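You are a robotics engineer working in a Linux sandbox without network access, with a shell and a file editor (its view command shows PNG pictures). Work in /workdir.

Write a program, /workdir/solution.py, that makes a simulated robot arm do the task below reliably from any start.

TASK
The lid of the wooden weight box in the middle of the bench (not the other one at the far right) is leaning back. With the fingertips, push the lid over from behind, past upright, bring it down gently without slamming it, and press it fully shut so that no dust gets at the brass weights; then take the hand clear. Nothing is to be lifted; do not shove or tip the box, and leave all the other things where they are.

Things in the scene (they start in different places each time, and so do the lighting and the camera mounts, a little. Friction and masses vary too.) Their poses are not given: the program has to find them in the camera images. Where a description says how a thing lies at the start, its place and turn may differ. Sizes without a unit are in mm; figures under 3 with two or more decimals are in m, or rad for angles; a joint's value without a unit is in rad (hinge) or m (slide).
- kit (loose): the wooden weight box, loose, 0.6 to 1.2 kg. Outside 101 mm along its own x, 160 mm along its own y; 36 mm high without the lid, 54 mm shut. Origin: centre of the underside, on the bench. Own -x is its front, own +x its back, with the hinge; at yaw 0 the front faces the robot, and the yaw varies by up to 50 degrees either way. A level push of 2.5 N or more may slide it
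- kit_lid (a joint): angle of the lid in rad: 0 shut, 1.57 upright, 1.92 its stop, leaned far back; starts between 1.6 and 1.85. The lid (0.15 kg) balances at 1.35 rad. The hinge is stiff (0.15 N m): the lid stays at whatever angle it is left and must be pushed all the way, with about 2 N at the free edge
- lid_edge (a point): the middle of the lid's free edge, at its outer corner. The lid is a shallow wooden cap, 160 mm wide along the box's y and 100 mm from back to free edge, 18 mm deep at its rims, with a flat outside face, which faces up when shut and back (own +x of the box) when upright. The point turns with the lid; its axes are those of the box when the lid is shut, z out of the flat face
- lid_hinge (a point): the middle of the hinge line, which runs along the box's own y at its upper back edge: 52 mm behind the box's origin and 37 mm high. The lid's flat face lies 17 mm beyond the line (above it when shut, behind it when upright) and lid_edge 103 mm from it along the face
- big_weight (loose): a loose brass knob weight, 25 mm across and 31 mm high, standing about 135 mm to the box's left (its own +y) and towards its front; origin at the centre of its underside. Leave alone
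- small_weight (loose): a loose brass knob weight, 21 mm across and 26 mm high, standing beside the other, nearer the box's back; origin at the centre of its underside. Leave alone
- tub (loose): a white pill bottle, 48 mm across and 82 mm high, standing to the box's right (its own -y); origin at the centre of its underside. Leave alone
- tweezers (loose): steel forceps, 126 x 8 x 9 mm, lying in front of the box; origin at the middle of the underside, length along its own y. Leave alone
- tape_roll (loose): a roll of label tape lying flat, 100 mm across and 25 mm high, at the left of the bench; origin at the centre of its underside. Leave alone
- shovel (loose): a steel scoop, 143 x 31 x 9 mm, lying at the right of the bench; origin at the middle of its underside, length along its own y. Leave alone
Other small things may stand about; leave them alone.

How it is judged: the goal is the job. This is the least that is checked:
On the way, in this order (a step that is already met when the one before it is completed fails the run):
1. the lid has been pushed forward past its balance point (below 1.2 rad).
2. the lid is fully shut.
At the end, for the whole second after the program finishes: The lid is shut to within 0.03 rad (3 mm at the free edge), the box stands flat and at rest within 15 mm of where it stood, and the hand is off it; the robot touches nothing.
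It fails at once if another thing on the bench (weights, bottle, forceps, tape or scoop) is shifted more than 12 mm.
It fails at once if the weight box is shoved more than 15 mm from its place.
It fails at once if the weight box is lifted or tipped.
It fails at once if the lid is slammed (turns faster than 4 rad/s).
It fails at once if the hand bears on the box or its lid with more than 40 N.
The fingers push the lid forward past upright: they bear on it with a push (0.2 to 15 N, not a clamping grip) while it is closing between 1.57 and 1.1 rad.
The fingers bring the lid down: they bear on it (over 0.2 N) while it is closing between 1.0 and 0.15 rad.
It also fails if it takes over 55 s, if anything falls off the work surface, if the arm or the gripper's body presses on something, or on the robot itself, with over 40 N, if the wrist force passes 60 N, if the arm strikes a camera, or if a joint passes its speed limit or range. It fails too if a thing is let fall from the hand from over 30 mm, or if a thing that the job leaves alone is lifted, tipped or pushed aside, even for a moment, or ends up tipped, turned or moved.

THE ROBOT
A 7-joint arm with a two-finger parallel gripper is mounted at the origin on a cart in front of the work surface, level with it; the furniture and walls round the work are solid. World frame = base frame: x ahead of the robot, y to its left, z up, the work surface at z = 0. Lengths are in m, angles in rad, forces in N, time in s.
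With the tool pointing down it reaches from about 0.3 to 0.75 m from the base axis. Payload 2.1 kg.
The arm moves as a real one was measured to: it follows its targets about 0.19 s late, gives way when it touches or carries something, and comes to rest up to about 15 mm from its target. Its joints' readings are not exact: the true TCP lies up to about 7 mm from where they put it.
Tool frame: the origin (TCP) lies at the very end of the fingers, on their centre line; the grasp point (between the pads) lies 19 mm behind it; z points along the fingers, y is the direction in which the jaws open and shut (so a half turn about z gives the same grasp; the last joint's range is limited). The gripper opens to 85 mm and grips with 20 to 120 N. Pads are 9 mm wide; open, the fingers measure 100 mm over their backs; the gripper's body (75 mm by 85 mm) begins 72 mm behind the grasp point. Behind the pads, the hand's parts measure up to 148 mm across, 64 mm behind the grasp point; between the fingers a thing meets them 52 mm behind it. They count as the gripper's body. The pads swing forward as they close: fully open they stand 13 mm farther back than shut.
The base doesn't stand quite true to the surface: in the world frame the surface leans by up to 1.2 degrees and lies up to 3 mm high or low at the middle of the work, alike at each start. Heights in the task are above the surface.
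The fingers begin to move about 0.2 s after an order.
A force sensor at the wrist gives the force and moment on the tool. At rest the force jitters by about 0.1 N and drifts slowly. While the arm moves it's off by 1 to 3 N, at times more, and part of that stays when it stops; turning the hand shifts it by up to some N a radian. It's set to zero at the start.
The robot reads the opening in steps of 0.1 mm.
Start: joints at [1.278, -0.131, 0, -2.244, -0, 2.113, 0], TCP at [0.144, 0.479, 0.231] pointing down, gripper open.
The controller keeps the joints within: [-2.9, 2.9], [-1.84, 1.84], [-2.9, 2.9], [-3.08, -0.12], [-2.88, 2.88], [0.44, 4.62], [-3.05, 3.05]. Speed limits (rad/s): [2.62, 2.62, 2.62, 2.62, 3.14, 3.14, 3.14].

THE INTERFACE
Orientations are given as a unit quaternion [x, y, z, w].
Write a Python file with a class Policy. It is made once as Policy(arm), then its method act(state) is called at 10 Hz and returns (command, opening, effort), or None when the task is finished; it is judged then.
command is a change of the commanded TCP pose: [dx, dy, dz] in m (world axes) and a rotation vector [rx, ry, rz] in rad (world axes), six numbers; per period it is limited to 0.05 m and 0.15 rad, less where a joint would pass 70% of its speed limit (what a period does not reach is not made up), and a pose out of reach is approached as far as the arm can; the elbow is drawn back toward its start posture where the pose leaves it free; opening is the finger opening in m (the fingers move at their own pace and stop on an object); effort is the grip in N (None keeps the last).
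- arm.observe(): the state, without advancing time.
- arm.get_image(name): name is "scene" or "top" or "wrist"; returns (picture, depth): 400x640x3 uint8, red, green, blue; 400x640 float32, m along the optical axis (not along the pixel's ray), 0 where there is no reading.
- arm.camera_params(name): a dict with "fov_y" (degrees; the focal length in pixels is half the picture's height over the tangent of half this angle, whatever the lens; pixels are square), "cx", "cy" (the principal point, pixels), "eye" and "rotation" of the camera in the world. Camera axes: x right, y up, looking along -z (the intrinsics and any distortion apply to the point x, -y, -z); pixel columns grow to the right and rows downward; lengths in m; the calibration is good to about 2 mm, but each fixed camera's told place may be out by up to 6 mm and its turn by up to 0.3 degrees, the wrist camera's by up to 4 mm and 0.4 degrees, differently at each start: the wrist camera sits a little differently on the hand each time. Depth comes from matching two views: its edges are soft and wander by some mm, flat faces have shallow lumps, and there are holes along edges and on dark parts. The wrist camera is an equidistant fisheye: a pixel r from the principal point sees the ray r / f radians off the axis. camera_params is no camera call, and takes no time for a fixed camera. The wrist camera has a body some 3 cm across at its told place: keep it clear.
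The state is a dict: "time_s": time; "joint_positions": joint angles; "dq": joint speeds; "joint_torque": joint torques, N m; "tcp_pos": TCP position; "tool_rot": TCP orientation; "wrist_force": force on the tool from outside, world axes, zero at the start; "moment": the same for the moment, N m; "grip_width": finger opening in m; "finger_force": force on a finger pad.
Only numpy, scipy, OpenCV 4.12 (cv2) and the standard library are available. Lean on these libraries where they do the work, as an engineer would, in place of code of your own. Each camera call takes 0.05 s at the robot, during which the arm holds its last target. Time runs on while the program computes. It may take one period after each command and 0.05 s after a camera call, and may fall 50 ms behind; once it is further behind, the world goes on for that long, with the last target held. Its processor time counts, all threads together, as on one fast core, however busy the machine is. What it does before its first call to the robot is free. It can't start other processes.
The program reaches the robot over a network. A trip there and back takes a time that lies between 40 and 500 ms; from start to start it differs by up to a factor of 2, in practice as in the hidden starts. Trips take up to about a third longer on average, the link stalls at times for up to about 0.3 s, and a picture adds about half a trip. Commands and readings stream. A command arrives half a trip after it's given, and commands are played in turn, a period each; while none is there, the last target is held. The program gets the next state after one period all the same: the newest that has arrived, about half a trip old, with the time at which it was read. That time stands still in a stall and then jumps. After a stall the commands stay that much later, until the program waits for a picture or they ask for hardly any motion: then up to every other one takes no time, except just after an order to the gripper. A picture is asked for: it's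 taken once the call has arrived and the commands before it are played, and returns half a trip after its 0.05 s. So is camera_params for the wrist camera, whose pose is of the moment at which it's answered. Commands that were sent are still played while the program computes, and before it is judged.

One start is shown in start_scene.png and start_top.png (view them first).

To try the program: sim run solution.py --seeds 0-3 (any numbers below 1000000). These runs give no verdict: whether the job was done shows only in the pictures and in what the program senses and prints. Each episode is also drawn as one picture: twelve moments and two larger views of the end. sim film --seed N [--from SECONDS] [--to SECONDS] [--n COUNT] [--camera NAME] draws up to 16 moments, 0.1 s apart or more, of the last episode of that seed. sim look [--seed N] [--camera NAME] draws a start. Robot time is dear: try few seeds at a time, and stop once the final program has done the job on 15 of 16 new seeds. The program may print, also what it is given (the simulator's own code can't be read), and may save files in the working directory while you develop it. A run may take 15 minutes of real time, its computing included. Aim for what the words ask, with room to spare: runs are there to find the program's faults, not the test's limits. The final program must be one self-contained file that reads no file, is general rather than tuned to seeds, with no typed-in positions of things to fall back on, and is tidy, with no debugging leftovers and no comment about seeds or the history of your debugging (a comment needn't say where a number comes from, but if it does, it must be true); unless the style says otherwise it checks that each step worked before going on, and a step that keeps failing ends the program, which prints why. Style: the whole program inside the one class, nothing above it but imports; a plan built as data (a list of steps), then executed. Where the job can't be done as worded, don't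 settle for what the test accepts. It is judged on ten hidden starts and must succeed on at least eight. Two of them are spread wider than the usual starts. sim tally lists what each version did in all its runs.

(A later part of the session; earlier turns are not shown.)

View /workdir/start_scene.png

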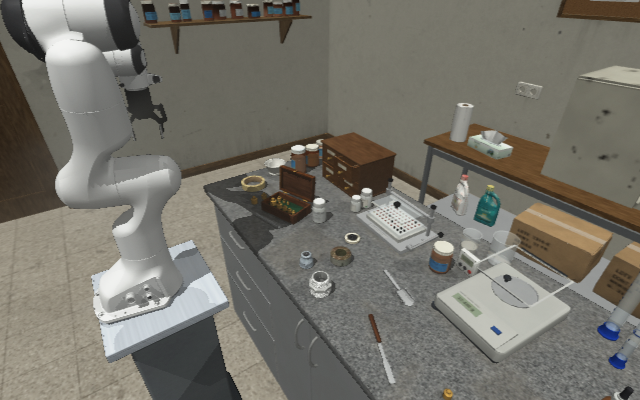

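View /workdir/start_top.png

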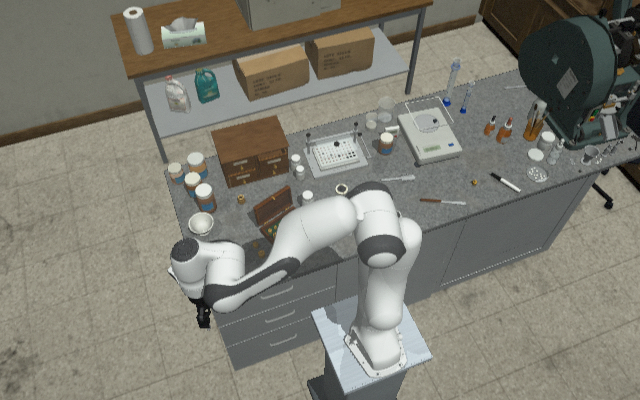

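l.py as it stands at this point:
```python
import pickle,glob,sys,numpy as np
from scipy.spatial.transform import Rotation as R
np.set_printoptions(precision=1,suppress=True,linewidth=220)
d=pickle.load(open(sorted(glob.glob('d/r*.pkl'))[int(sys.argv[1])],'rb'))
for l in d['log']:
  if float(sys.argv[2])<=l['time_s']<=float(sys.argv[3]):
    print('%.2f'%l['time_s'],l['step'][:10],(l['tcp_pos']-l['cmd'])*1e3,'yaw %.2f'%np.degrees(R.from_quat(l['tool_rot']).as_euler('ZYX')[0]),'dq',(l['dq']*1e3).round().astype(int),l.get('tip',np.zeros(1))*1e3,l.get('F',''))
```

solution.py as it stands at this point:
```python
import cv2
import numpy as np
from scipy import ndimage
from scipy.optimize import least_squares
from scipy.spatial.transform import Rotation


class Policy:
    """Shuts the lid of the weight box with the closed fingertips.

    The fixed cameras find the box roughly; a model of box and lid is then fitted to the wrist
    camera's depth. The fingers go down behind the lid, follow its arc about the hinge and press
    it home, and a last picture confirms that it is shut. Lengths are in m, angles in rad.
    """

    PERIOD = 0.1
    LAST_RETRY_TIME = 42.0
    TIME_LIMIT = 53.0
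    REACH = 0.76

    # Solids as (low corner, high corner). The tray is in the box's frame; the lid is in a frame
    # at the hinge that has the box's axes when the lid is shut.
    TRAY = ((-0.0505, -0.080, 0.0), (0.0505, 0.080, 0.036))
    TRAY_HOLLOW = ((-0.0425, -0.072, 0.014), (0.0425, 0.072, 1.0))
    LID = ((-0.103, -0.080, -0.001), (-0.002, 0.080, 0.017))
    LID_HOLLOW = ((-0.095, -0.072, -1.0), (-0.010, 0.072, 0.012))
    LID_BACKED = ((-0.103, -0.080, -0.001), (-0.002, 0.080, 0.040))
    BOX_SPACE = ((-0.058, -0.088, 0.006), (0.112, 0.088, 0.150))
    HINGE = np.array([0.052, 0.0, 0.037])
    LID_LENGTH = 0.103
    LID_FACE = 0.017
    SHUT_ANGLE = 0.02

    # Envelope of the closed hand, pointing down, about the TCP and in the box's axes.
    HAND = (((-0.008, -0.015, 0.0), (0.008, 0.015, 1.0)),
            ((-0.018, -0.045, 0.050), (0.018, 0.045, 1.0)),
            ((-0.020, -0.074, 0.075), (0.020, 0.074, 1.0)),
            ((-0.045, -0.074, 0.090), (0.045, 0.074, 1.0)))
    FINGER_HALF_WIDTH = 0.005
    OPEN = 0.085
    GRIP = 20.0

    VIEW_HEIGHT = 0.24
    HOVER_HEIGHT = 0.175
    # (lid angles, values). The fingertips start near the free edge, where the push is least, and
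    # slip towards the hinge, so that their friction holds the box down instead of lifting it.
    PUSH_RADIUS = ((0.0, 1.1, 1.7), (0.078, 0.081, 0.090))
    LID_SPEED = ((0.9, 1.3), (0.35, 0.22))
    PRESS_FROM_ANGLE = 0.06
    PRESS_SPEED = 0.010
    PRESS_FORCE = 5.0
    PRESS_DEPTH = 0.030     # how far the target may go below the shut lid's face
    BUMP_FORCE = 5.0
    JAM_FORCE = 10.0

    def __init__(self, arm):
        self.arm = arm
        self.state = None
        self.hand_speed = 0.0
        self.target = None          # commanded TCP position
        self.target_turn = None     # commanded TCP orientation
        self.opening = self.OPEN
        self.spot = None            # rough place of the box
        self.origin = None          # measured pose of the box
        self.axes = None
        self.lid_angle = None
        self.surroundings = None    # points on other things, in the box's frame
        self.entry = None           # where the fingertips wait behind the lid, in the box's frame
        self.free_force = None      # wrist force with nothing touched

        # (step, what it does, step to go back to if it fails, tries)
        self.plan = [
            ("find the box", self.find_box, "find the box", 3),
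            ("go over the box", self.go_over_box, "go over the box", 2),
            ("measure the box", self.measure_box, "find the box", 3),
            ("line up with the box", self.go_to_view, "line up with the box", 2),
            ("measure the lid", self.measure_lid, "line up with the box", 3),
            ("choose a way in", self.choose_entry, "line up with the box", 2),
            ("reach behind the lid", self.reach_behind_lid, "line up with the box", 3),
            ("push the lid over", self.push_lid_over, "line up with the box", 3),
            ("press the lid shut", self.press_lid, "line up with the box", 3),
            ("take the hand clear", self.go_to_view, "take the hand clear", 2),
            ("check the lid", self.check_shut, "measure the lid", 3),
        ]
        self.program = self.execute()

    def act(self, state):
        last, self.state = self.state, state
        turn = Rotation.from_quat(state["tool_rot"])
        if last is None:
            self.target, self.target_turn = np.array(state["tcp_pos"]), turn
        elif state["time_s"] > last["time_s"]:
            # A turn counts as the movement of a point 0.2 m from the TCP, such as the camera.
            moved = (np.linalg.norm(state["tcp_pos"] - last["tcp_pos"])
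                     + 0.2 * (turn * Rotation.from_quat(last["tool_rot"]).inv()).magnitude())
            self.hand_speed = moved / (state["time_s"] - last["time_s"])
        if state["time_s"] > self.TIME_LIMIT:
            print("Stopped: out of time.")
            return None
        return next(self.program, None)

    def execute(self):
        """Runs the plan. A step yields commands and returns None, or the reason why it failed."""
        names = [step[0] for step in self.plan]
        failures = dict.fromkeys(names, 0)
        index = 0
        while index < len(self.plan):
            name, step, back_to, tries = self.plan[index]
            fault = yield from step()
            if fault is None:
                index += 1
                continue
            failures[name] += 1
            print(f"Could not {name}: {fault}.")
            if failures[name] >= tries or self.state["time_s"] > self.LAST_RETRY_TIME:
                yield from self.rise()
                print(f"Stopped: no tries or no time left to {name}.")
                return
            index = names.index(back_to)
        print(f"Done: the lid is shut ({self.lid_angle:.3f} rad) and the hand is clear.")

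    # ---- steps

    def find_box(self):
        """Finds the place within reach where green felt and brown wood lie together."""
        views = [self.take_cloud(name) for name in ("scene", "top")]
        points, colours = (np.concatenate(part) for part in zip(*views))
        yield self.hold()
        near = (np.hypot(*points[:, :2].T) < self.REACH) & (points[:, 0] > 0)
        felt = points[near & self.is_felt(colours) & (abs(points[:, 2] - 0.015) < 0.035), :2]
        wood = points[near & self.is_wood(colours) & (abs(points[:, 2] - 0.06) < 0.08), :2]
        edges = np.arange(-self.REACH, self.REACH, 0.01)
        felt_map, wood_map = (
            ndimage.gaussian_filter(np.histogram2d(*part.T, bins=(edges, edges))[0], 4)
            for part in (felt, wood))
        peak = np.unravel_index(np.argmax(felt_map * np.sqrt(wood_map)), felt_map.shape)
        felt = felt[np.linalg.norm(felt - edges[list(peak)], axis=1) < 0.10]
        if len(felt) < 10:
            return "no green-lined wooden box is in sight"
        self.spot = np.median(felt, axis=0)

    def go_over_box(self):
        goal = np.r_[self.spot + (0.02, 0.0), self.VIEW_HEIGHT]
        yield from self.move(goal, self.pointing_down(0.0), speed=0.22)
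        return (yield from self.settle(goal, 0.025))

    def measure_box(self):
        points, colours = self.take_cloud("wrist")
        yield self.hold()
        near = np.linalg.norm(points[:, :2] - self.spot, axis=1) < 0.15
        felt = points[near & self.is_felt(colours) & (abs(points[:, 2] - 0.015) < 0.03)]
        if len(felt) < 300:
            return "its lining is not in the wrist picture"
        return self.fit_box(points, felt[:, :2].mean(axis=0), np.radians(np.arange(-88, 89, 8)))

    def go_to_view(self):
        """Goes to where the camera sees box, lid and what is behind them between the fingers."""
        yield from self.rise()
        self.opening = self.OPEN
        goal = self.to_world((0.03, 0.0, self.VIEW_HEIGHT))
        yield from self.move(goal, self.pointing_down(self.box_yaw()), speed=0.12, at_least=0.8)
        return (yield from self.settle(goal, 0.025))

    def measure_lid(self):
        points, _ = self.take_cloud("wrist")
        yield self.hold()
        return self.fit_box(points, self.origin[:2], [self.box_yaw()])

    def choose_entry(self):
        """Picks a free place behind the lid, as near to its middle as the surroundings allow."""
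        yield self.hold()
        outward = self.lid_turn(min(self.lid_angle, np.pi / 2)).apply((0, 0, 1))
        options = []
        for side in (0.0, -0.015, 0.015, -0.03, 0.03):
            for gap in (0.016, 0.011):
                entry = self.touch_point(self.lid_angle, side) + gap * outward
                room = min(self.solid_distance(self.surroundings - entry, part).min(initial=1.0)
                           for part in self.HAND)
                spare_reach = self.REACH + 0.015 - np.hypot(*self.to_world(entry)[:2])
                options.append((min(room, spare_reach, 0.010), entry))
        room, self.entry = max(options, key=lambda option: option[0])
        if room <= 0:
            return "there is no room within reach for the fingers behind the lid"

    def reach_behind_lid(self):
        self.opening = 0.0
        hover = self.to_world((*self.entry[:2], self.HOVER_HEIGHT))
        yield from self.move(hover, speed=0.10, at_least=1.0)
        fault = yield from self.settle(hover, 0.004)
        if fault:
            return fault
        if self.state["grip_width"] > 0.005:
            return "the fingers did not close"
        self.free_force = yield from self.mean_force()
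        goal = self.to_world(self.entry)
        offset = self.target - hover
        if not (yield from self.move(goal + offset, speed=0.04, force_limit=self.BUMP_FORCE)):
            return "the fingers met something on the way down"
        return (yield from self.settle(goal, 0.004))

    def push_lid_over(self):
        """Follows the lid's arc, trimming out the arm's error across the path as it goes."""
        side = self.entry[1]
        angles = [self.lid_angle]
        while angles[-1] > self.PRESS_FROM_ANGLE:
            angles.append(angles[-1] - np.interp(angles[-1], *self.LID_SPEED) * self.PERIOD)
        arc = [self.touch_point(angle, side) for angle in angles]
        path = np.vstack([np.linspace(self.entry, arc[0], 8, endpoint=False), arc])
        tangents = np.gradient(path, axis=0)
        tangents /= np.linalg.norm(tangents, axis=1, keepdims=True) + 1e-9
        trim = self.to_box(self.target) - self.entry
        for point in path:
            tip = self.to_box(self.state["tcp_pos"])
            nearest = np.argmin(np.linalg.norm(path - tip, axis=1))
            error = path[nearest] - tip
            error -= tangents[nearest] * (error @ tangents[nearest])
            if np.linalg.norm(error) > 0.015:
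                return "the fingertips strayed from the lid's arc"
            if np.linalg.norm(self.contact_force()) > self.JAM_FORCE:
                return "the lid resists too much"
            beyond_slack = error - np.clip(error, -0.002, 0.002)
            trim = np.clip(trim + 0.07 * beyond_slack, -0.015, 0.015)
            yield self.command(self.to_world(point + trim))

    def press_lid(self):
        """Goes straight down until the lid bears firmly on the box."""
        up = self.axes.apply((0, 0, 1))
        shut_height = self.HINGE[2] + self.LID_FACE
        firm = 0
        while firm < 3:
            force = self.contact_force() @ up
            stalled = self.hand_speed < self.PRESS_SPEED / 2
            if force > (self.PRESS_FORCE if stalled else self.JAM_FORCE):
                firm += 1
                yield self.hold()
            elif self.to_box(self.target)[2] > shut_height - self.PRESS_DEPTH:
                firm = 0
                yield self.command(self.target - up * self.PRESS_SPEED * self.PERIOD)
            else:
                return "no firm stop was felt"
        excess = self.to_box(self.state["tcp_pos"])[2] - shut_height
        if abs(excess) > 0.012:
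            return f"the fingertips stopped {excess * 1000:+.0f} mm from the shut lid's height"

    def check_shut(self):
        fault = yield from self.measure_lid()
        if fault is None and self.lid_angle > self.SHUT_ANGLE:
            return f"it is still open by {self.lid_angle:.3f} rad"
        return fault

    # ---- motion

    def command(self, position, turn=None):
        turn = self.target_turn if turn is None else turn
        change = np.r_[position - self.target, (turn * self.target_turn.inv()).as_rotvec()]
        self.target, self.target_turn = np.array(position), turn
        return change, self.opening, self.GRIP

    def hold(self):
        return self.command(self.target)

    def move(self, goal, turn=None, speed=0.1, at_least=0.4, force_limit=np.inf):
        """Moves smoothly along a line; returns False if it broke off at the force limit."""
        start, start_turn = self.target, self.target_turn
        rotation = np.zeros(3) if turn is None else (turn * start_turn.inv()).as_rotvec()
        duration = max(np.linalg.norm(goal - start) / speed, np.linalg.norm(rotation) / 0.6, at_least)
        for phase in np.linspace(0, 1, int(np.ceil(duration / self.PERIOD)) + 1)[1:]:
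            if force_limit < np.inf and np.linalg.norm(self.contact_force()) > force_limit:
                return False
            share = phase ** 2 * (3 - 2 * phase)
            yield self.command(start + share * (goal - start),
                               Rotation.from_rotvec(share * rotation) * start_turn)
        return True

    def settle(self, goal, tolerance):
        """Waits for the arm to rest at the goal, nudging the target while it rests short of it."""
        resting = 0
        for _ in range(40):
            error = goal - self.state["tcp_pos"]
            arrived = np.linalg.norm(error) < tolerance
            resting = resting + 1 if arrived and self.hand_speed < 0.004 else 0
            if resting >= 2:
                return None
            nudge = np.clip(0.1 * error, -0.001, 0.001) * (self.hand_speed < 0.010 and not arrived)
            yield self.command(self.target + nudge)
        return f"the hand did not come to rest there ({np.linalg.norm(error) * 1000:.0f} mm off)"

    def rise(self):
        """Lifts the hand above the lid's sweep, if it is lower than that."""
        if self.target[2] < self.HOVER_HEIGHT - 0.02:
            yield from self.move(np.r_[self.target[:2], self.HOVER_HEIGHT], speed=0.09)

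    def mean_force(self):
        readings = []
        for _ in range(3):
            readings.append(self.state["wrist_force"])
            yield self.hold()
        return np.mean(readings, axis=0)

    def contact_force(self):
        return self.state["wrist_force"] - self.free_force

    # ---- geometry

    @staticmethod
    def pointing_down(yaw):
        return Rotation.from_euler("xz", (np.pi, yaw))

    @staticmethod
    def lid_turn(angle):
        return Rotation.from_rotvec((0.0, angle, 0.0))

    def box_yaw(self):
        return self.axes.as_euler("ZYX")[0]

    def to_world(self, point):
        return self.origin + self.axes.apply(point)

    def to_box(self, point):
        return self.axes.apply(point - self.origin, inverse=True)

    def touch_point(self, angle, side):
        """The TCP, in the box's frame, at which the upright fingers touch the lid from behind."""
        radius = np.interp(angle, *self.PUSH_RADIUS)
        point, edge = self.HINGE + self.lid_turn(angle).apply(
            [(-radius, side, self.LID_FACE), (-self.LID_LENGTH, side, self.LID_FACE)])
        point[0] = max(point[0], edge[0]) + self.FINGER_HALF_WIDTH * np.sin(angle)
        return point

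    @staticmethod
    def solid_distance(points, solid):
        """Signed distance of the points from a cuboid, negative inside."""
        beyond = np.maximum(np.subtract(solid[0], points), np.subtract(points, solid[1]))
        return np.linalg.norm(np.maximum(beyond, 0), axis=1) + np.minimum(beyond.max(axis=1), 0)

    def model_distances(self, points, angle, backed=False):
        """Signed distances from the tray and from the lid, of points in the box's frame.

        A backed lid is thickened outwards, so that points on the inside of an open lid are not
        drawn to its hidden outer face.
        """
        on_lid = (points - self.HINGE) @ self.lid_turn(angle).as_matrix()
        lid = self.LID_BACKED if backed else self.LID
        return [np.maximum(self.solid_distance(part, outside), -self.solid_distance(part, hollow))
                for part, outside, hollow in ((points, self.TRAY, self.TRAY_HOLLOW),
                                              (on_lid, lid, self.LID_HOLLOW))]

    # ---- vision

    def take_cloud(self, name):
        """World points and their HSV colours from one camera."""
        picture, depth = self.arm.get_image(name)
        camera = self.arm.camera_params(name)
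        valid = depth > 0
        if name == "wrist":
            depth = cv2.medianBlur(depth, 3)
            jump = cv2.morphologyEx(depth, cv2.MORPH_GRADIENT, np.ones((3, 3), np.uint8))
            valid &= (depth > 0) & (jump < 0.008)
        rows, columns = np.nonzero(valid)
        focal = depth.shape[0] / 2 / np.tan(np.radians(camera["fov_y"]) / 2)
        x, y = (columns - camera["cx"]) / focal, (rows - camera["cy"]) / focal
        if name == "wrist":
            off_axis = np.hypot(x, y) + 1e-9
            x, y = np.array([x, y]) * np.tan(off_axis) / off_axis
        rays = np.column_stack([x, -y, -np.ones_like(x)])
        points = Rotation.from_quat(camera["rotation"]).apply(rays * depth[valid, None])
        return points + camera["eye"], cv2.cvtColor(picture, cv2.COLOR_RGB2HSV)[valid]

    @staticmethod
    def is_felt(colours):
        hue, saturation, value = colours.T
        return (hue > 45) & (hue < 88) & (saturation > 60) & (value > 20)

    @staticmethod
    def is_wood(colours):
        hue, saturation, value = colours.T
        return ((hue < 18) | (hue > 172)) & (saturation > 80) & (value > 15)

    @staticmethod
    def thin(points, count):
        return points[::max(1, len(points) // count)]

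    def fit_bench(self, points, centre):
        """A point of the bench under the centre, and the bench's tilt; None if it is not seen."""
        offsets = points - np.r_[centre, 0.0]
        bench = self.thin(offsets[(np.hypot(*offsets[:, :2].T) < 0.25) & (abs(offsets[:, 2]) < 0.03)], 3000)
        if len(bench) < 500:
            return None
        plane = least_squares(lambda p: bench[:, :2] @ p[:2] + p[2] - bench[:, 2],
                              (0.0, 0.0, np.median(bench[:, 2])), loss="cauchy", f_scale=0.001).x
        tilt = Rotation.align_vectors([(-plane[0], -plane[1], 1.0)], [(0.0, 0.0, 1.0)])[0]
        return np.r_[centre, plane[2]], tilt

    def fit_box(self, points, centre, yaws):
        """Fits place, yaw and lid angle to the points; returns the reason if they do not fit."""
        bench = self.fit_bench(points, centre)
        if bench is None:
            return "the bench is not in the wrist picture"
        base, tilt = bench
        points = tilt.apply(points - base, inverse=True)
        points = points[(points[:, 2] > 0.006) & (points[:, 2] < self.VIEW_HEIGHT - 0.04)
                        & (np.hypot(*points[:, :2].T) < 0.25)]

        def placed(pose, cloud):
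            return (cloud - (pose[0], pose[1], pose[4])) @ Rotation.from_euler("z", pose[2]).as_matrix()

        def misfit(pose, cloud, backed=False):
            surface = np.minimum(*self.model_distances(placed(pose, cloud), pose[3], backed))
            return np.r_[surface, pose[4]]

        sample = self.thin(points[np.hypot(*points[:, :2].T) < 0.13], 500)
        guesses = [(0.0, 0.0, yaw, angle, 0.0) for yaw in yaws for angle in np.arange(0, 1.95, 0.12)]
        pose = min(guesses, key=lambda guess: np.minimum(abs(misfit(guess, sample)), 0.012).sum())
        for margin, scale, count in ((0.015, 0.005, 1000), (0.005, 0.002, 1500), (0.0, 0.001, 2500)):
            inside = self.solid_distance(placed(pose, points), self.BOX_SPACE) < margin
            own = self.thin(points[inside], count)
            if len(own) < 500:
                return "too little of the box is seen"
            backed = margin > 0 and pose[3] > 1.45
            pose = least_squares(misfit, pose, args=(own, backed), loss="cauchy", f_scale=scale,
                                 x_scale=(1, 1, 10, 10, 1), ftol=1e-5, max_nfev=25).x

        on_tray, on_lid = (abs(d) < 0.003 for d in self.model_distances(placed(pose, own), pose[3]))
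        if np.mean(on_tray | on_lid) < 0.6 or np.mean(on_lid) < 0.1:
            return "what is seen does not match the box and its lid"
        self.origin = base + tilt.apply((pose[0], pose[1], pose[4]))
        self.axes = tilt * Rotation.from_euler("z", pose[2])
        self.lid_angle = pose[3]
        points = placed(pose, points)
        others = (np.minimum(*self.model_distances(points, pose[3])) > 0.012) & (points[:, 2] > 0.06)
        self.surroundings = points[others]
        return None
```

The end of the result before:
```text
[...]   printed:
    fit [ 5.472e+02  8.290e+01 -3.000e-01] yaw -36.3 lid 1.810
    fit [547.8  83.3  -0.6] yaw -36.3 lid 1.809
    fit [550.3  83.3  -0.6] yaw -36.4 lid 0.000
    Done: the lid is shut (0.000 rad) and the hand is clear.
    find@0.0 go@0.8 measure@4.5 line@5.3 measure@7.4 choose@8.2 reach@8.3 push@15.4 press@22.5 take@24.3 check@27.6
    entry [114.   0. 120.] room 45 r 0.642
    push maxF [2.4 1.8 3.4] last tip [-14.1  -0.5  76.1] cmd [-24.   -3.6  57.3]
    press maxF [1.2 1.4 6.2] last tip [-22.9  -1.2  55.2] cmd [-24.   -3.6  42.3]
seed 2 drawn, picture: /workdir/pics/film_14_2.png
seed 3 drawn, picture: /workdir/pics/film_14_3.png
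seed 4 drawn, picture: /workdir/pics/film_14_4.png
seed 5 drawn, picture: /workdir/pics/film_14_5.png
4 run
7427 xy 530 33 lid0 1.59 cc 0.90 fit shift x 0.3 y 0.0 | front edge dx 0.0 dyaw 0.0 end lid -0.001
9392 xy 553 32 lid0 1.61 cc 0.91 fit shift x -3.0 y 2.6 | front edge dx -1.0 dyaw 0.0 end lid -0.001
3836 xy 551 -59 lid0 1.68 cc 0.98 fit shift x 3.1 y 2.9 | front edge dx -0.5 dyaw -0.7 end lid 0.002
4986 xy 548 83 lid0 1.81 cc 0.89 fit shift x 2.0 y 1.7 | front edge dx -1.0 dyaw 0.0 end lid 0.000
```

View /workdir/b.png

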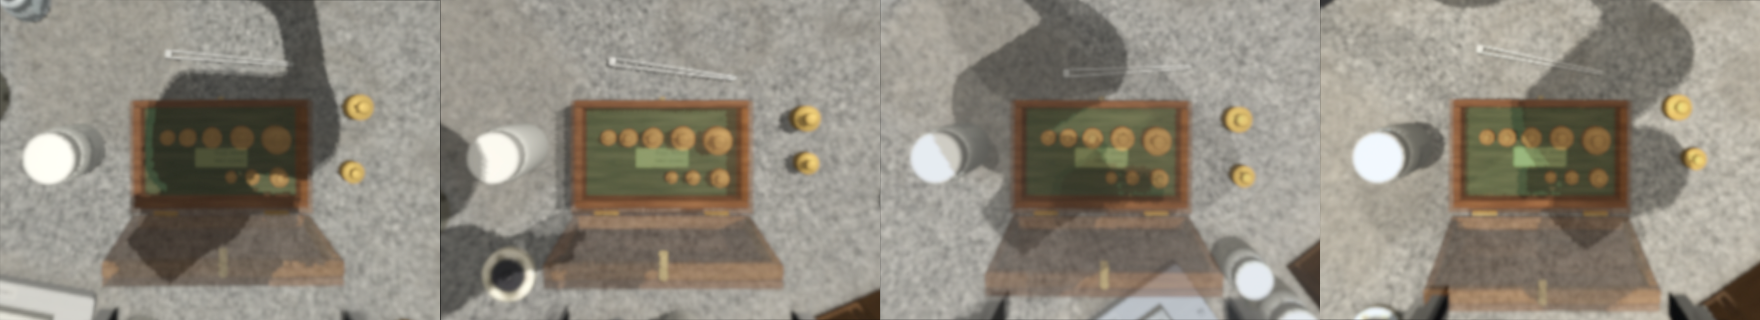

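```bash
cd /workdir; cat > f.py <<'E'
import pickle,glob,sys,numpy as np
for fn in sorted(glob.glob('d/r*.pkl'))[int(sys.argv[1]):]:
    d=pickle.load(open(fn,'rb'));L=[l for l in d['log'] if l['step'].startswith('push')]
    print('xy',np.round(d['fits'][1][0][:2]*1e3),'lid %.2f'%d['fits'][1][2])
    T=np.array([l['tip'] for l in L])*1e3;F=np.array([l['F'] for l in L]);C=np.array([l['cb'] for l in L])*1e3
    xs=np.arange(115,10,-5)
    for n,v in(('x',T[:,0]),('y',T[:,1]),('z',T[:,2]),('Fx',F[:,0]),('Fz',F[:,2])):
        print('%3s'%n,' '.join('%6.1f'%(v[abs(T[:,0]-x)<=2.5].mean()) if (abs(T[:,0]-x)<=2.5).any() else '      ' for x in xs))
E
python3 f.py 0; python3 l.py 3 8 16 | cut -c1-120
```

```text
xy [530.  33.] lid 1.59
  x                               94.6   90.3   84.8   79.8   75.5   70.3   65.1   60.0   54.9   49.9   44.6   39.4   35.3   31.0   25.2   19.6   14.1
  y                                1.0    1.0    1.0    1.2    1.2    1.3    1.3    1.4    1.4    1.5    1.6    1.6    1.7    1.7    1.8    1.9    2.0
  z                              126.7  121.7  121.6  122.2  123.0  123.6  123.9  123.9  122.7  120.3  118.6  116.8  115.0  112.8  109.6  106.0  102.1
 Fx                                0.0    0.1    0.3    1.7    2.0    1.9    1.9    1.9    1.9    1.8    1.8    1.6    1.8    1.3    1.0    0.7    0.3
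 Fz                                0.2    0.2    0.0   -0.3    0.0    1.1    1.5    2.6    2.1    2.7    2.8    3.0    2.9    3.1    3.0    3.0    3.1
xy [553.  32.] lid 1.61
  x                               95.0   89.7   85.1   79.6   75.3   69.4   64.3   60.1   55.4   49.4   44.6   39.6   34.2   29.9   25.6   19.9   14.4
  y                                2.2    3.5    3.3    2.9    2.9    3.0    3.0    3.1    2.9    2.1    2.0    1.9    1.8    1.7    1.7    1.6    1.6
  z                              124.8  120.2  120.3  121.2  122.1  123.0  123.5  123.7  123.0  120.4  119.0  117.5  115.2  113.3  111.0  107.6  103.8
 Fx                               -0.0   -0.2   -0.2    0.9    1.9    1.9    1.7    1.8    1.5    1.7    1.6    1.5    1.7    1.2    1.4    0.9    0.7
 Fz                               -0.0    0.0    0.2   -0.1   -0.1    0.6    1.2    2.1    2.2    2.3    2.4    2.8    2.9    3.0    2.9    2.9    2.7
xy [551. -59.] lid 1.68
  x                       101.4   95.7   89.6   85.2   79.6   75.1   70.7   65.3   60.0   54.3   50.1   45.8   40.9   35.5   29.8   24.0   19.7   15.5
  y                         2.2    3.7    3.4    3.5    3.6    3.7    3.8    3.9    3.9    3.2    2.8    2.6    2.3    2.2    2.0    1.9    1.8    1.8
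  z                       123.5  119.1  119.7  120.8  122.1  122.8  123.4  123.8  123.8  122.4  121.3  120.0  118.4  116.4  113.9  110.8  108.3  105.5
 Fx                         0.2    0.4    1.0    2.1    2.1    2.1    2.1    1.9    1.9    1.9    2.1    2.0    2.1    1.7    1.4    0.8    0.4    0.9
 Fz                         0.1    0.0   -0.3   -0.3   -0.3   -0.1    0.5    1.3    1.9    2.3    2.5    2.6    2.7    2.9    3.0    2.9    3.1    2.9
xy [548.  83.] lid 1.81
  x  114.4  110.1  104.5  100.5   95.6   90.5   85.2   80.4   75.0   69.5   65.0   60.3   54.6   50.3   45.8   40.8   35.4   29.9   25.4   21.0   15.4
  y    2.4    4.0    4.0    3.9    3.6    3.2    3.2    3.3    3.4    3.5    3.6    3.6    3.1    2.8    2.6    2.5    2.5    2.4    2.4    2.3    2.3
  z  119.7  116.1  115.4  117.2  119.2  120.7  122.1  123.1  124.0  124.6  124.9  124.7  122.8  121.6  120.1  118.4  116.5  114.1  111.9  109.5  106.0
 Fx    0.2    0.5    0.7    1.9    2.2    1.8    1.9    2.2    2.0    2.2    2.0    1.7    2.0    1.9    1.7    1.5    1.6    1.3    1.1    0.8    0.5
 Fz    0.0   -0.2   -0.5   -1.1   -1.1   -0.8   -0.7   -0.2    0.8    1.3    2.2    2.2    2.4    2.5    2.8    2.8    2.9    3.1    3.4    2.6    3.0
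8.17 choose a w [ 5.1  0.  -2.9] yaw -35.50 dq [ 0  0  1  1  0 -1  0] [ 34.1   2.1 237.4] 
8.27 reach behi [ 3.5  1.2 -1.4] yaw -35.49 dq [0 0 1 1 0 0 0] [ 34.1   2.1 237.4] 
8.37 reach behi [-0.8  4.4  2.8] yaw -35.49 dq [0 0 0 0 0 0 0] [ 34.1   2.2 237.4] 
8.47 reach behi [-7.3  9.1  8.9] yaw -35.49 dq [-22   0  23   0   0   1   1] [ 34.    2.2 237.4] 
8.57 reach behi [-15.4  15.1  16.5] yaw -35.50 dq [-37   0  39  -1   0   0   2] [ 33.9   2.2 237.4] 
8.67 reach behi [-24.3  21.5  25. ] yaw -35.51 dq [-46   0  39  -1   0   0   0] [ 34.    2.2 237.3] 
8.77 reach behi [-33.5  27.2  33.6] yaw -35.61 dq [-60  12  29  -1   1  -1   0] [ 34.6   1.5 237.1] 
8.87 reach behi [-42.2  31.1  40.4] yaw -35.87 dq [-77  67  15  24   0  -1   0] [ 36.4  -0.5 235.4] 
8.97 reach behi [-48.6  32.4  44.2] yaw -36.31 dq [-98 160   5  92   0  -1  -3] [ 40.4  -3.2 231.5] 
9.07 reach behi [-51.3  31.   44.5] yaw -36.67 dq [-119  247    1  160    0   14  -78] [ 47.   -5.8 225.6] 
9.17 reach behi [-49.   27.   41.1] yaw -36.81 dq [-134  313    1  199    0   88 -117] [ 56.6  -7.6 218. ] 
9.27 reach behi [-42.1  20.4  33.8] yaw -36.84 dq [-136  346    2  227    1  103 -128] [ 68.   -8.7 209.1] 
9.37 reach behi [-33.3  12.7  24.6] yaw -36.82 dq [-136  349   12  241   -1   88 -119] [ 79.5  -9.6 199.8] 
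9.47 reach behi [-25.    5.8  15.9] yaw -36.80 dq [-126  321   23  238    0   64 -102] [ 90.2 -10.2 191. ] 
9.57 reach behi [-17.8   0.4   8.5] yaw -36.77 dq [-109  266   31  212    6   37  -77] [ 99.2 -10.3 183.5] 
9.67 reach behi [-12.4  -3.3   3. ] yaw -36.76 dq [-85 188  38 162   1  10 -43] [105.7 -10.  178. ] 
9.77 reach behi [-8.8 -5.  -0. ] yaw -36.75 dq [-56  98  45  96   0   0 -12] [109.5  -9.3 174.9] 
9.87 reach behi [-6.9 -4.9 -0.9] yaw -36.74 dq [-38  30  45  44   0   0   0] [111.   -8.  174.1] 
9.97 reach behi [-5.9 -4.1 -0.4] yaw -36.68 dq [-30   0  43  19   0   1   0] [111.3  -6.8 174.6] 
10.07 reach behi [-5.3 -3.3  0.2] yaw -36.63 dq [-31   0  39  12   0   0   0] [111.4  -5.8 175.2] 
10.17 reach behi [-5.5 -3.2  0.5] yaw -36.61 dq [-34   0  36   3   1  -1   0] [111.3  -5.3 175.5] 
10.27 reach behi [-6.  -3.3  0.6] yaw -36.61 dq [-35   0  35  -1   0   0   0] [111.3  -5.2 175.4] 
10.37 reach behi [-6.5 -3.5  0.5] yaw -36.62 dq [-33   1  33  -1   0   0   0] [111.2  -5.1 175.4] 
10.47 reach behi [-7.  -3.6  0.5] yaw -36.62 dq [-31  -1  33   0   0   0   0] [111.1  -5.  175.3] 
10.57 reach behi [-7.5 -3.6  0.5] yaw -36.62 dq [-29  -1  32   3   0   0   0] [111.   -4.8 175.3] 
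10.67 reach behi [-7.8 -3.5  0.7] yaw -36.60 dq [-26   1  32   5   0   1   0] [110.9  -4.4 175.4] 
10.77 reach behi [-8.  -3.2  1. ] yaw -36.57 dq [-24  -1  30   7   0   0   0] [110.9  -3.9 175.7] 
10.87 reach behi [-8.1 -2.8  1.4] yaw -36.54 dq [-23   3  30  11   0  -1   1] [110.9  -3.4 176. ] 
10.97 reach behi [-8.  -2.4  1.7] yaw -36.52 dq [-23   8  28  15   0   0  -1] [111.   -2.7 176.2] 
11.07 reach behi [-7.5 -2.1  1.7] yaw -36.50 dq [-22  13  27  17   0   1   0] [111.2  -2.2 176.2] 
11.17 reach behi [-7.  -1.7  1.6] yaw -36.48 dq [-22  15  26  18   0   0  -1] [111.4  -1.6 176.1] 
11.26 reach behi [-6.5 -1.5  1.5] yaw -36.47 dq [-21  15  24  19   0   0  -1] [111.7  -1.1 175.9] 
11.37 reach behi [-5.9 -1.2  1.3] yaw -36.45 dq [-20  15  22  16   0   0   1] [112.   -0.5 175.8] 
11.47 reach behi [-5.5 -1.1  1.1] yaw -36.45 dq [-20  12  22  12   0   0   0] [112.2  -0.1 175.6] 
11.57 reach behi [-5.2 -0.9  1. ] yaw -36.45 dq [-19   5  20   6   0   0   0] [112.4   0.1 175.5] 
11.67 reach behi [-5.1 -0.8  0.9] yaw -36.44 dq [-19   2  19   2  -1   0  -1] [112.4   0.3 175.4] 
11.77 reach behi [-5.1 -0.7  0.9] yaw -36.44 dq [-17   0  19   1   0   0   0] [112.3   0.4 175.4] 
11.87 reach behi [-5.  -0.6  1. ] yaw -36.44 dq [-16   0  18   2   1  -1   0] [112.3   0.5 175.5] 
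11.97 reach behi [-5.  -0.5  1. ] yaw -36.44 dq [-15   0  17   0   0   0   1] [112.3   0.6 175.5] 
12.07 reach behi [-5.  -0.4  1.8] yaw -36.44 dq [-16   0  17   0   0   0   1] [112.2   0.7 175.5] [ 0.2 -0.1 -0.2]
12.16 reach behi [-5.  -0.3  4. ] yaw -36.44 dq [-15   0  16   0   0   0   0] [112.1   0.8 175.4] [ 0.2 -0.2 -0.1]
12.27 reach behi [-5.  -0.1  7.4] yaw -36.43 dq [-14   0  14   1   0   0   0] [112.1   0.8 175.4] [0.1 0.1 0.1]
12.37 reach behi [-5.  -0.  11.7] yaw -36.44 dq [-13   0  14   1   0   0   0] [112.    0.9 175.4] [ 0.3 -0.1 -0. ]
12.47 reach behi [-5.1  0.1 16.8] yaw -36.43 dq [-13   2  13   0   0   0   0] [112.    1.  175.4] [ 0.2  0.3 -0.1]
12.57 reach behi [-5.2  0.3 22. ] yaw -36.43 dq [-13  11  13   0   0   0   0] [111.8   1.  175. ] [ 0.1 -0.1  0. ]
12.67 reach behi [-5.5  0.4 26.6] yaw -36.43 dq [-13  28  14   1   0   0   0] [111.6   0.8 173.8] [ 0.3 -0.6  0.1]
12.77 reach behi [-5.7  0.4 30. ] yaw -36.44 dq [-12  50  13   0   0  38  -1] [111.4   0.7 171.4] [ 0.2 -0.2  0.5]
12.87 reach behi [-5.   0.4 32.1] yaw -36.44 dq [-12  73  12   0   0  72  -1] [112.    1.2 168. ] [0.2 0.3 0.1]
12.96 reach behi [-4.   0.5 33. ] yaw -36.45 dq [-12  89  11   0   0  88  -1] [112.7   1.8 163.8] [ 0.6 -0.4 -0.2]
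13.07 reach behi [-2.8  0.5 31.7] yaw -36.46 dq [-12  99  13  -3   0  99   0] [113.7   2.5 158.1] [ 0.3 -0.1 -0. ]
13.17 reach behi [-1.8  0.5 29.2] yaw -36.46 dq [-11  95  12 -20   0 113   1] [114.5   3.1 152.2] [-0.2  0.3 -0.4]
13.27 reach behi [-1.2  0.4 25.4] yaw -36.47 dq [-10  86  11 -35   0 117   1] [115.    3.4 146.1] [-0.3 -0.  -0.6]
13.37 reach behi [-1.   0.4 20.3] yaw -36.48 dq [ -9  76  10 -39   0 111   0] [115.1   3.5 140.2] [ 0.2  0.3 -0.2]
13.47 reach behi [-1.   0.3 14.8] yaw -36.48 dq [ -9  66   9 -35   1  99   1] [115.1   3.6 134.8] [ 0.3 -0.   0.2]
13.57 reach behi [-1.   0.3 10.2] yaw -36.49 dq [ -8  56   9 -28  -1  81   0] [115.1   3.6 130.2] [-0.2 -0.1  0.4]
13.67 reach behi [-1.   0.3  6.6] yaw -36.49 dq [ -9  44   8 -19   0  59   0] [115.1   3.6 126.5] [ 0.2 -0.2 -0.4]
13.77 reach behi [-1.   0.3  4. ] yaw -36.50 dq [-8 28  9 -9  0 33  1] [115.    3.6 124. ] [ 0.2 -0.1 -0.4]
13.87 reach behi [-1.   0.3  2.8] yaw -36.50 dq [-7 11  8 -1  0  9  0] [115.    3.7 122.7] [ 0.3  0.1 -0.3]
13.97 reach behi [-0.6  0.6  2.8] yaw -36.50 dq [-6  0  7  1  0  3  0] [115.    3.7 122.5] [0.2 0.1 0.3]
14.07 reach behi [-0.2  0.9  3. ] yaw -36.50 dq [-6  1  7  0  0  2  0] [115.    3.8 122.5] [ 0.3 -0.1 -0.1]
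14.17 reach behi [0.1 1.2 3.2] yaw -36.50 dq [-6  0  7  0  0  0  0] [115.    3.8 122.5] [0.3 0.1 0. ]
14.26 reach behi [0.5 1.4 3.4] yaw -36.50 dq [-6  0  6  0  1  0  0] [115.    3.9 122.5] [ 0.3 -0.1 -0.2]
14.37 reach behi [0.8 1.7 3.6] yaw -36.50 dq [-6  1  6  0  0  1  0] [115.    3.9 122.5] [ 0.3 -0.1 -0.1]
14.47 reach behi [1.1 1.9 3.8] yaw -36.51 dq [-7  0  4 -1  1  1  0] [115.    3.8 122.5] [ 0.4 -0.1 -0.2]
14.57 reach behi [1.5 1.9 3.9] yaw -36.53 dq [-8  0  5 -6  0  6  0] [115.1   3.7 122.4] [ 0.1  0.2 -0.2]
14.67 reach behi [1.7 1.9 3.8] yaw -36.55 dq [ -8   1   5 -10   0   9   0] [115.1   3.5 122.1] [ 0.4 -0.1 -0. ]
14.77 reach behi [1.5 1.7 3.4] yaw -36.57 dq [ -8   0   4 -12  -1  11   0] [115.1   3.2 121.7] [ 0.1 -0.1  0.1]
14.87 reach behi [1.3 1.5 3. ] yaw -36.59 dq [ -7   0   4 -11   0  10   0] [115.    2.9 121.3] [ 0.3 -0.1  0.2]
14.97 reach behi [1.1 1.3 2.6] yaw -36.61 dq [ -7   0   4 -11   0  10   0] [115.    2.6 120.9] [0.1 0.1 0. ]
15.07 reach behi [0.9 1.2 2.2] yaw -36.63 dq [ -5   0   4 -10   0   9   0] [114.9   2.4 120.5] [ 0.1 -0.3 -0.1]
15.17 reach behi [0.7 1.  1.9] yaw -36.64 dq [-6  0  4 -7  0  5  0] [114.9   2.2 120.2] [ 0.2 -0.1 -0. ]
15.27 reach behi [0.6 1.  1.7] yaw -36.65 dq [-4  1  5 -2  0  2 -1] [114.8   2.1 120.1] [ 0.2 -0.  -0.2]
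15.37 push the l [0.6 1.  1.7] yaw -36.65 dq [-3  0  4  0 -1  1  0] [114.8   2.1 120. ] [ 0.3  0.  -0.1]
15.47 push the l [ 2.2 -0.1  1.7] yaw -36.65 dq [-4 -1  4 -1  0  1  0] [114.7   2.1 120. ] [-0.1  0.1 -0.1]
15.57 push the l [ 3.8 -1.2  1.7] yaw -36.65 dq [-3  0  4  0  0  0  0] [114.7   2.2 120. ] [0.1 0.1 0. ]
15.67 push the l [ 5.4 -2.4  1.7] yaw -36.65 dq [-4  0  4  0  0  0  0] [114.7   2.2 120. ] [ 0.4 -0.1  0. ]
15.77 push the l [ 7.  -3.5  1.7] yaw -36.65 dq [-3  0  3  0  0  0  1] [114.7   2.2 120. ] [ 0.2 -0.2  0.2]
15.87 push the l [ 8.6 -4.5  1.7] yaw -36.64 dq [ 0 -1  5 -9  0  9  0] [114.5   2.3 119.9] [ 0.4 -0.1  0.1]
15.97 push the l [10.  -5.1  1.1] yaw -36.59 dq [  1  -1  14 -24   1  21   0] [113.9   2.7 119.3] [ 0.4 -0.4 -0.1]
```

```bash
cd /workdir; python3 - <<'E'
s=open('solution.py').read()
def rep(a,b):
    global s
    assert s.count(a)==1,a
    s=s.replace(a,b)
rep("((0.0, 1.1, 1.7), (0.078, 0.081, 0.090))","((0.0, 1.1, 1.45, 1.75), (0.078, 0.080, 0.084, 0.091))")
rep("""            beyond_slack = error - np.clip(error, -0.002, 0.002)
""","""            # Running a little low is left alone: raising the fingers would drag the box upwards.
            beyond_slack = error - np.clip(error, -0.002, (0.002, 0.002, 0.005))
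""")
rep("""    LAST_RETRY_TIME = 42.0
    TIME_LIMIT = 53.0
""","""    TIME_LIMIT = 51.0
""")
rep("""    SHUT_ANGLE = 0.02
""","""    SHUT_ANGLE = 0.02
    ALLOWED_SHIFT = 0.015
""")
rep("""        if state["time_s"] > self.TIME_LIMIT:
            print("Stopped: out of time.")
            return None
""","""        if state["time_s"] > self.TIME_LIMIT and not self.stopping:
            self.program = self.give_up("out of time")
""")
rep("""            if failures[name] >= tries or self.state["time_s"] > self.LAST_RETRY_TIME:
                yield from self.rise()
                print(f"Stopped: no tries or no time left to {name}.")
                return
""","""            if failures[name] >= tries:
                yield from self.give_up(f"no tries left to {name}")
                return
""")
rep("""    # ---- steps
""","""    def give_up(self, reason):
        self.stopping = True
        print(f"Stopped: {reason}.")
        yield from self.rise()

    # ---- steps
""")
rep("""        self.lid_angle = None
""","""        self.lid_angle = None
        self.first_origin = None    # where the box stood before it was touched
""")
rep("""nothing touched

""","""nothing touched
        self.stopping = False

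""")
rep("""            ("check the lid", self.check_shut, "measure the lid", 3),
""","""            ("confirm that the lid is shut", self.check_shut, "measure the lid", 3),
            ("confirm that the box stayed put", self.check_place, None, 1),
""")
rep("""        self.opening = 0.0
""","""        if self.first_origin is None:
            self.first_origin = self.origin
        self.opening = 0.0
""")
rep("""    # ---- motion
""","""    def check_place(self):
        yield self.hold()
        shift = np.linalg.norm(self.origin - self.first_origin)
        if shift > self.ALLOWED_SHIFT:
            return f"it has moved by {shift * 1000:.0f} mm"

    # ---- motion
""")
rep("""                room = min(self.solid_distance(self.surroundings - entry, part).min(initial=1.0)
                           for part in self.HAND)
""","""                room = self.room_for_hand(entry)
""")
rep("""    @staticmethod
    def solid_distance""",'''    def room_for_hand(self, tip):
        """Distance from the hand to other things, passing over a few stray depth readings."""
        gaps = np.min([self.solid_distance(self.surroundings - tip, part) for part in self.HAND], axis=0)
        return np.sort(gaps)[4] if len(gaps) > 4 else np.inf

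    @staticmethod
    def solid_distance''')
rep("""        for _ in range(40):
""","""        for tick in range(45):
""")
rep("if resting >= 2:","if resting >= 2 and tick >= 4:     # the readings lag behind the commands")
open('solution.py','w').write(s)
E
mv d/r* old/; cat solution.py dbg_tail.py > dbg.py; sim run dbg.py --seeds 6-9 | grep -v drawn; python3 mv.py 0; python3 f.py 0
```

```text
seed 6: ran (26.47 s, 0.22 s of it while the program computed)
  peaks (forces smoothed over 0.04 s; joint_speed as a share of its limit): {'wrist_N': 7.4, 'joint_speed': 0.18}
  printed:
    fit [509.3  56.9   3.8] yaw -3.4 lid 1.616
    fit [509.1  55.9   3.7] yaw -3.6 lid 1.622
    fit [511.3  58.9   3.6] yaw -3.7 lid 0.000
    Done: the lid is shut (0.000 rad) and the hand is clear.
    find@0.0 go@0.7 measure@4.3 line@5.0 measure@6.6 choose@7.2 reach@7.3 push@12.7 press@18.9 take@20.9 confirm@24.1 confirm@24.9
    entry [ 95.   0. 124.] room 101 r 0.608
    push maxF [2.2 1.6 3.4] last tip [-12.3   1.7  72.9] cmd [-24.7   1.1  56. ]
    press maxF [2.3 1.7 6. ] last tip [-23.4   0.1  51. ] cmd [-24.7   1.1  40. ]
seed 7: ran (32.12 s, 0.23 s of it while the program computed)
  peaks (forces smoothed over 0.04 s; joint_speed as a share of its limit): {'wrist_N': 8.24, 'joint_speed': 0.26}
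  printed:
    fit [567.6 178.9   3.4] yaw -41.2 lid 1.745
    fit [568.8 180.    3. ] yaw -41.2 lid 1.747
    fit [571.8 179.4   2.8] yaw -41.1 lid 0.000
    Done: the lid is shut (0.000 rad) and the hand is clear.
    find@0.0 go@0.7 measure@5.8 line@6.5 measure@8.8 choose@9.5 reach@9.6 push@17.4 press@24.2 take@26.4 confirm@29.8 confirm@30.5
    entry [108.   0. 124.] room 42 r 0.661
    push maxF [2.6 1.7 3.4] last tip [-14.   -0.4  75.6] cmd [-23.1  -3.5  56.1]
    press maxF [1.4 1.6 7. ] last tip [-23.7  -1.6  52.1] cmd [-23.1  -3.5  37.1]
seed 8: ran (29.02 s, 0.09 s of it while the program computed)
  peaks (forces smoothed over 0.04 s; joint_speed as a share of its limit): {'wrist_N': 7.02, 'joint_speed': 0.23}
  printed:
    fit [528.6 166.4   3.8] yaw 34.6 lid 1.746
    fit [528.2 167.9   4.1] yaw 34.5 lid 1.743
    fit [531.5 167.3   3.8] yaw 34.1 lid 0.000
    Done: the lid is shut (0.000 rad) and the hand is clear.
    find@0.0 go@0.9 measure@4.4 line@5.3 measure@7.4 choose@8.3 reach@8.4 push@14.3 press@21.1 take@23.2 confirm@26.5 confirm@27.3
    entry [107.   0. 124.] room 93 r 0.661
    push maxF [2.9 0.8 4. ] last tip [-10.6   0.1  73.4] cmd [-23.1  -0.1  56.9]
    press maxF [1.6 0.9 5.3] last tip [-21.9   0.8  50.8] cmd [-23.1  -0.1  38.9]
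seed 9: ran (27.67 s, 0.11 s of it while the program computed)
  peaks (forces smoothed over 0.04 s; joint_speed as a share of its limit): {'wrist_N': 6.93, 'joint_speed': 0.21}
  printed:
    fit [464.9  56.8   2.5] yaw 23.8 lid 1.815
    fit [463.6  57.4   2.8] yaw 23.8 lid 1.824
    fit [465.8  56.3   2.6] yaw 24.1 lid 0.000
    Done: the lid is shut (0.000 rad) and the hand is clear.
    find@0.0 go@0.7 measure@4.5 line@5.2 measure@7.0 choose@7.7 reach@7.8 push@13.3 press@20.5 take@22.2 confirm@25.4 confirm@26.1
    entry [115.   0. 121.] room 162 r 0.581
    push maxF [2.6 0.5 3.9] last tip [-11.8   1.   72.6] cmd [-23.9   2.1  56. ]
    press maxF [2.3 1.3 7.4] last tip [-22.    1.6  51.9] cmd [-23.9   2.1  42. ]
4 run
6413 xy 509 56 lid0 1.62 cc 0.96 fit shift x 2.0 y 3.0 | front edge dx 0.0 dyaw 0.0 end lid 0.000
9218 xy 528 168 lid0 1.74 cc 0.92 fit shift x 2.4 y -1.9 | front edge dx -0.5 dyaw -0.7 end lid 0.000
1124 xy 464 57 lid0 1.82 cc 0.85 fit shift x 1.6 y -2.0 | front edge dx -0.5 dyaw 0.7 end lid 0.000
3676 xy 569 180 lid0 1.75 cc 0.97 fit shift x 2.7 y 1.4 | front edge dx 0.5 dyaw -0.7 end lid 0.000
xy [509.  56.] lid 1.62
  x                        97.6   95.4   90.0   84.9   80.3   74.7   69.6   64.4   59.9   55.5   50.4   45.3   40.2   34.8   28.6          20.5   15.6
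  y                         1.1    1.8    2.3    2.4    2.5    2.6    2.7    2.8    2.8    2.7    2.5    2.4    2.3    2.2    2.1           1.9    1.8
  z                       126.5  123.6  120.4  120.8  121.1  122.1  122.8  123.2  123.0  121.3  119.0  117.7  116.0  113.6  110.5         105.7  102.5
 Fx                         0.1    0.1    0.4    0.1    1.8    1.8    2.1    1.8    1.8    1.6    1.6    1.7    2.0    1.6    0.9           0.5    0.5
 Fz                         0.2   -0.2    0.1   -0.0    0.2    1.1    1.9    2.5    2.8    2.4    2.7    2.9    3.0    3.1    3.2           2.8    2.6
xy [528. 168.] lid 1.74
  x         110.2  105.8  100.2   94.4   90.1   85.0   80.1   75.0   69.7   64.6   60.1   55.6   50.6   45.3   40.1   34.5   30.2   25.9   20.2   14.8
  y          -0.5   -1.6   -1.6   -1.5   -1.5   -1.5   -1.4   -1.4   -1.4   -1.3   -1.3   -1.1   -1.1   -1.0   -1.0   -0.9   -0.8   -0.8   -0.7   -0.6
  z         124.9  120.0  120.2  120.9  122.1  123.5  124.5  125.4  125.9  124.8  122.5  120.3  118.3  117.0  115.2  112.6  110.4  108.0  104.4  100.5
 Fx           0.4    0.5    0.6    1.6    2.5    2.5    2.6    2.8    2.3    2.4    2.2    2.0    1.8    2.0    1.8    1.2    1.4    1.3    0.7    0.4
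 Fz           0.4    0.1    0.2   -0.0    0.6    1.4    2.4    3.1    3.9    3.0    2.9    2.4    2.8    2.9    3.3    3.1    3.4    3.2    3.1    3.3
xy [464.  57.] lid 1.82
  x  115.0  110.1  104.5  100.6   95.6   90.0   84.8   80.0   74.7   69.3   64.7   60.4   55.1   49.6   44.9   40.9   35.5   29.7   24.0   19.7   15.7
  y   -1.8   -2.1   -2.0   -1.9   -1.9   -1.8   -1.8   -1.7   -1.6   -1.5   -1.4   -1.3   -1.1   -1.0   -1.0   -0.9   -0.8   -0.7   -0.5   -0.4   -0.3
  z  120.0  117.2  118.7  120.9  122.7  124.4  125.7  126.6  127.3  125.9  123.8  121.9  119.8  118.3  116.9  115.5  113.2  110.4  107.1  104.4  101.6
 Fx    0.1    0.1    0.7    2.0    2.2    2.3    2.3    2.3    2.2    1.7    1.7    1.5    1.5    1.7    1.7    1.2    1.0    0.8    0.4    0.5    0.1
 Fz    0.1   -0.1   -0.4   -0.3    0.5    1.5    2.4    3.3    3.5    3.2    2.5    2.4    2.7    2.9    3.0    3.1    3.3    3.2    2.9    3.2    3.0
xy [569. 180.] lid 1.75
  x         109.5  105.7  100.8   95.2   90.4   84.9   80.5   75.5   70.1   64.9   60.4   55.1   50.3   45.2   38.9   34.8   30.5   24.7   20.2   16.0
  y           2.4    3.7    4.0    3.3    3.1    3.2    3.3    3.4    3.5    3.4    3.1    2.8    2.7    2.7    2.6    2.6    2.6    2.6    2.6    2.6
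  z         121.7  119.4  118.4  118.8  119.7  121.4  122.5  123.6  124.4  123.6  121.7  119.6  118.1  116.9  115.0  113.6  111.8  109.0  106.6  104.0
 Fx          -0.0    0.2    0.1    0.0    2.2    2.0    2.3    2.2    2.1    2.0    1.6    1.6    1.9    1.8    1.7    1.0    1.3    1.1    0.6    0.6
 Fz           0.0   -0.1   -0.1    0.1   -0.3    0.8    1.8    2.8    3.3    2.6    2.7    2.1    2.5    2.4    2.6    3.0    3.0    3.1    3.1    2.9
```

```bash
cd /workdir; cat > c.py <<'E'
import pickle,glob,numpy as np
from scipy import ndimage
from solution import Policy
class Arm:
    def get_image(s,n): return s.p[n][1]
    def camera_params(s,n): return s.p[n][2]
for fn in sorted(glob.glob('*/r*.pkl')):
    d=pickle.load(open(fn,'rb'));a=Arm();a.p={x[0]:x for x in d['pics']};p=Policy(a);o=d['fits'][0][0][:2];out=[]
    for n in('scene','top'):
        P,C=p.take_cloud(n);m=(np.hypot(*P[:,:2].T)<.76)&(P[:,0]>0)&p.is_felt(C)&(abs(P[:,2]-.015)<.035)
        k=np.linalg.norm(P[m,:2]-o,axis=1)<.1;out+=[n,int(k.sum()),int((~k).sum()),np.round(np.median(P[m,:2][k],0)-o,3) if k.any() else None]
    print(np.round(o,2),*out)
E
python3 c.py; mv d/r* old/
cat solution.py dbg_tail.py - > inj.py <<'E'

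_B2 = Policy
class Policy(_B2):
    np_=0; nq=0
    def push_lid_over(s):
        s.np_+=1
        g=super().push_lid_over()
        if s.np_==1:
            for c in g:
                if s.to_box(s.target)[0]<0.015: return 'INJECTED stop'
                yield c
        elif s.np_==2:
            for c in g:
                if s.to_box(s.target)[2]<0.064:
                    yield c; return None
                yield c
        else: return (yield from g)
    def press_lid(s):
        s.nq+=1
        if s.nq==1:
            while s.to_box(s.state['tcp_pos'])[2]>0.0595:
                yield s.command(s.target-[0,0,.0004])
            print('INJECTED ajar', s.to_box(s.state['tcp_pos'])); return None
        return (yield from super().press_lid())
E
sim run inj.py --seeds 6-6; python3 mv.py 0
```

```text
[0.51 0.06] scene 138 1 [0.005 0.007] top 81 0 [0.02  0.004]
[0.53 0.17] scene 76 1 [ 0.026 -0.004] top 380 2 [ 0.002 -0.002]
[0.46 0.06] scene 127 1 [0.018 0.004] top 0 0 None
[0.57 0.18] scene 119 1 [-0.006  0.004] top 379 0 [-0.006  0.001]
[0.55 0.04] scene 189 1 [-0.002  0.024] top 257 0 [ 0.007 -0.003]
[0.56 0.2 ] scene 74 2 [0.029 0.014] top 405 0 [-0.003  0.016]
[0.53 0.03] scene 139 1 [0.017 0.005] top 257 0 [ 0.012 -0.007]
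[0.55 0.04] scene 189 1 [-0.002  0.023] top 257 0 [ 0.007 -0.003]
[ 0.55 -0.06] scene 286 1 [-0.004  0.013] top 263 0 [-0.003 -0.006]
[0.55 0.08] scene 196 2 [0.005 0.016] top 256 1 [ 0.003 -0.001]
seed 6: ran (51.83 s, 0.22 s of it while the program computed)
  peaks (forces smoothed over 0.04 s; joint_speed as a share of its limit): {'wrist_N': 7.9, 'joint_speed': 0.19}
  printed:
    fit [509.3  56.9   3.8] yaw -3.4 lid 1.616
    fit [509.1  55.9   3.7] yaw -3.6 lid 1.622
    Could not push the lid over: INJECTED stop.
    fit [508.9  56.4   3.7] yaw -3.6 lid 0.984
    INJECTED ajar [-0.02145137 -0.00162099  0.05939658]
    fit [510.4  58.    3.5] yaw -3.7 lid 0.091
    Could not confirm that the lid is shut: it is still open by 0.091 rad.
    fit [510.5  54.    3.5] yaw -3.4 lid 0.091
    fit [511.8  58.4   3.5] yaw -3.9 lid 0.001
    Done: the lid is shut (0.001 rad) and the hand is clear.
    find@0.0 go@0.7 measure@4.3 line@5.0 measure@6.6 choose@7.2 reach@7.3 push@12.7 line@16.8 measure@19.1 choose@19.8 reach@19.9 push@24.9 press@28.2 take@31.1 confirm@34.2 measure@34.8 choose@35.5 reach@35.6 push@43.3 press@44.3 take@46.2 confirm@49.5 confirm@50.2
    entry [-22.   0.  77.] room 78 r 0.493
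    push maxF [2.2 1.3 3.1] last tip [-23.5  -0.3  72.2] cmd [-28.3   2.2  55. ]
    press maxF [3.1 1.3 6.2] last tip [-26.9  -0.3  51.2] cmd [-28.3   2.2  39. ]
seed 6 drawn, picture: /workdir/pics/film_19_6.png
1 run
6849 xy 509 56 lid0 1.62 cc 0.97 fit shift x 2.5 y 2.8 | front edge dx 0.0 dyaw 0.0 end lid 0.001
```

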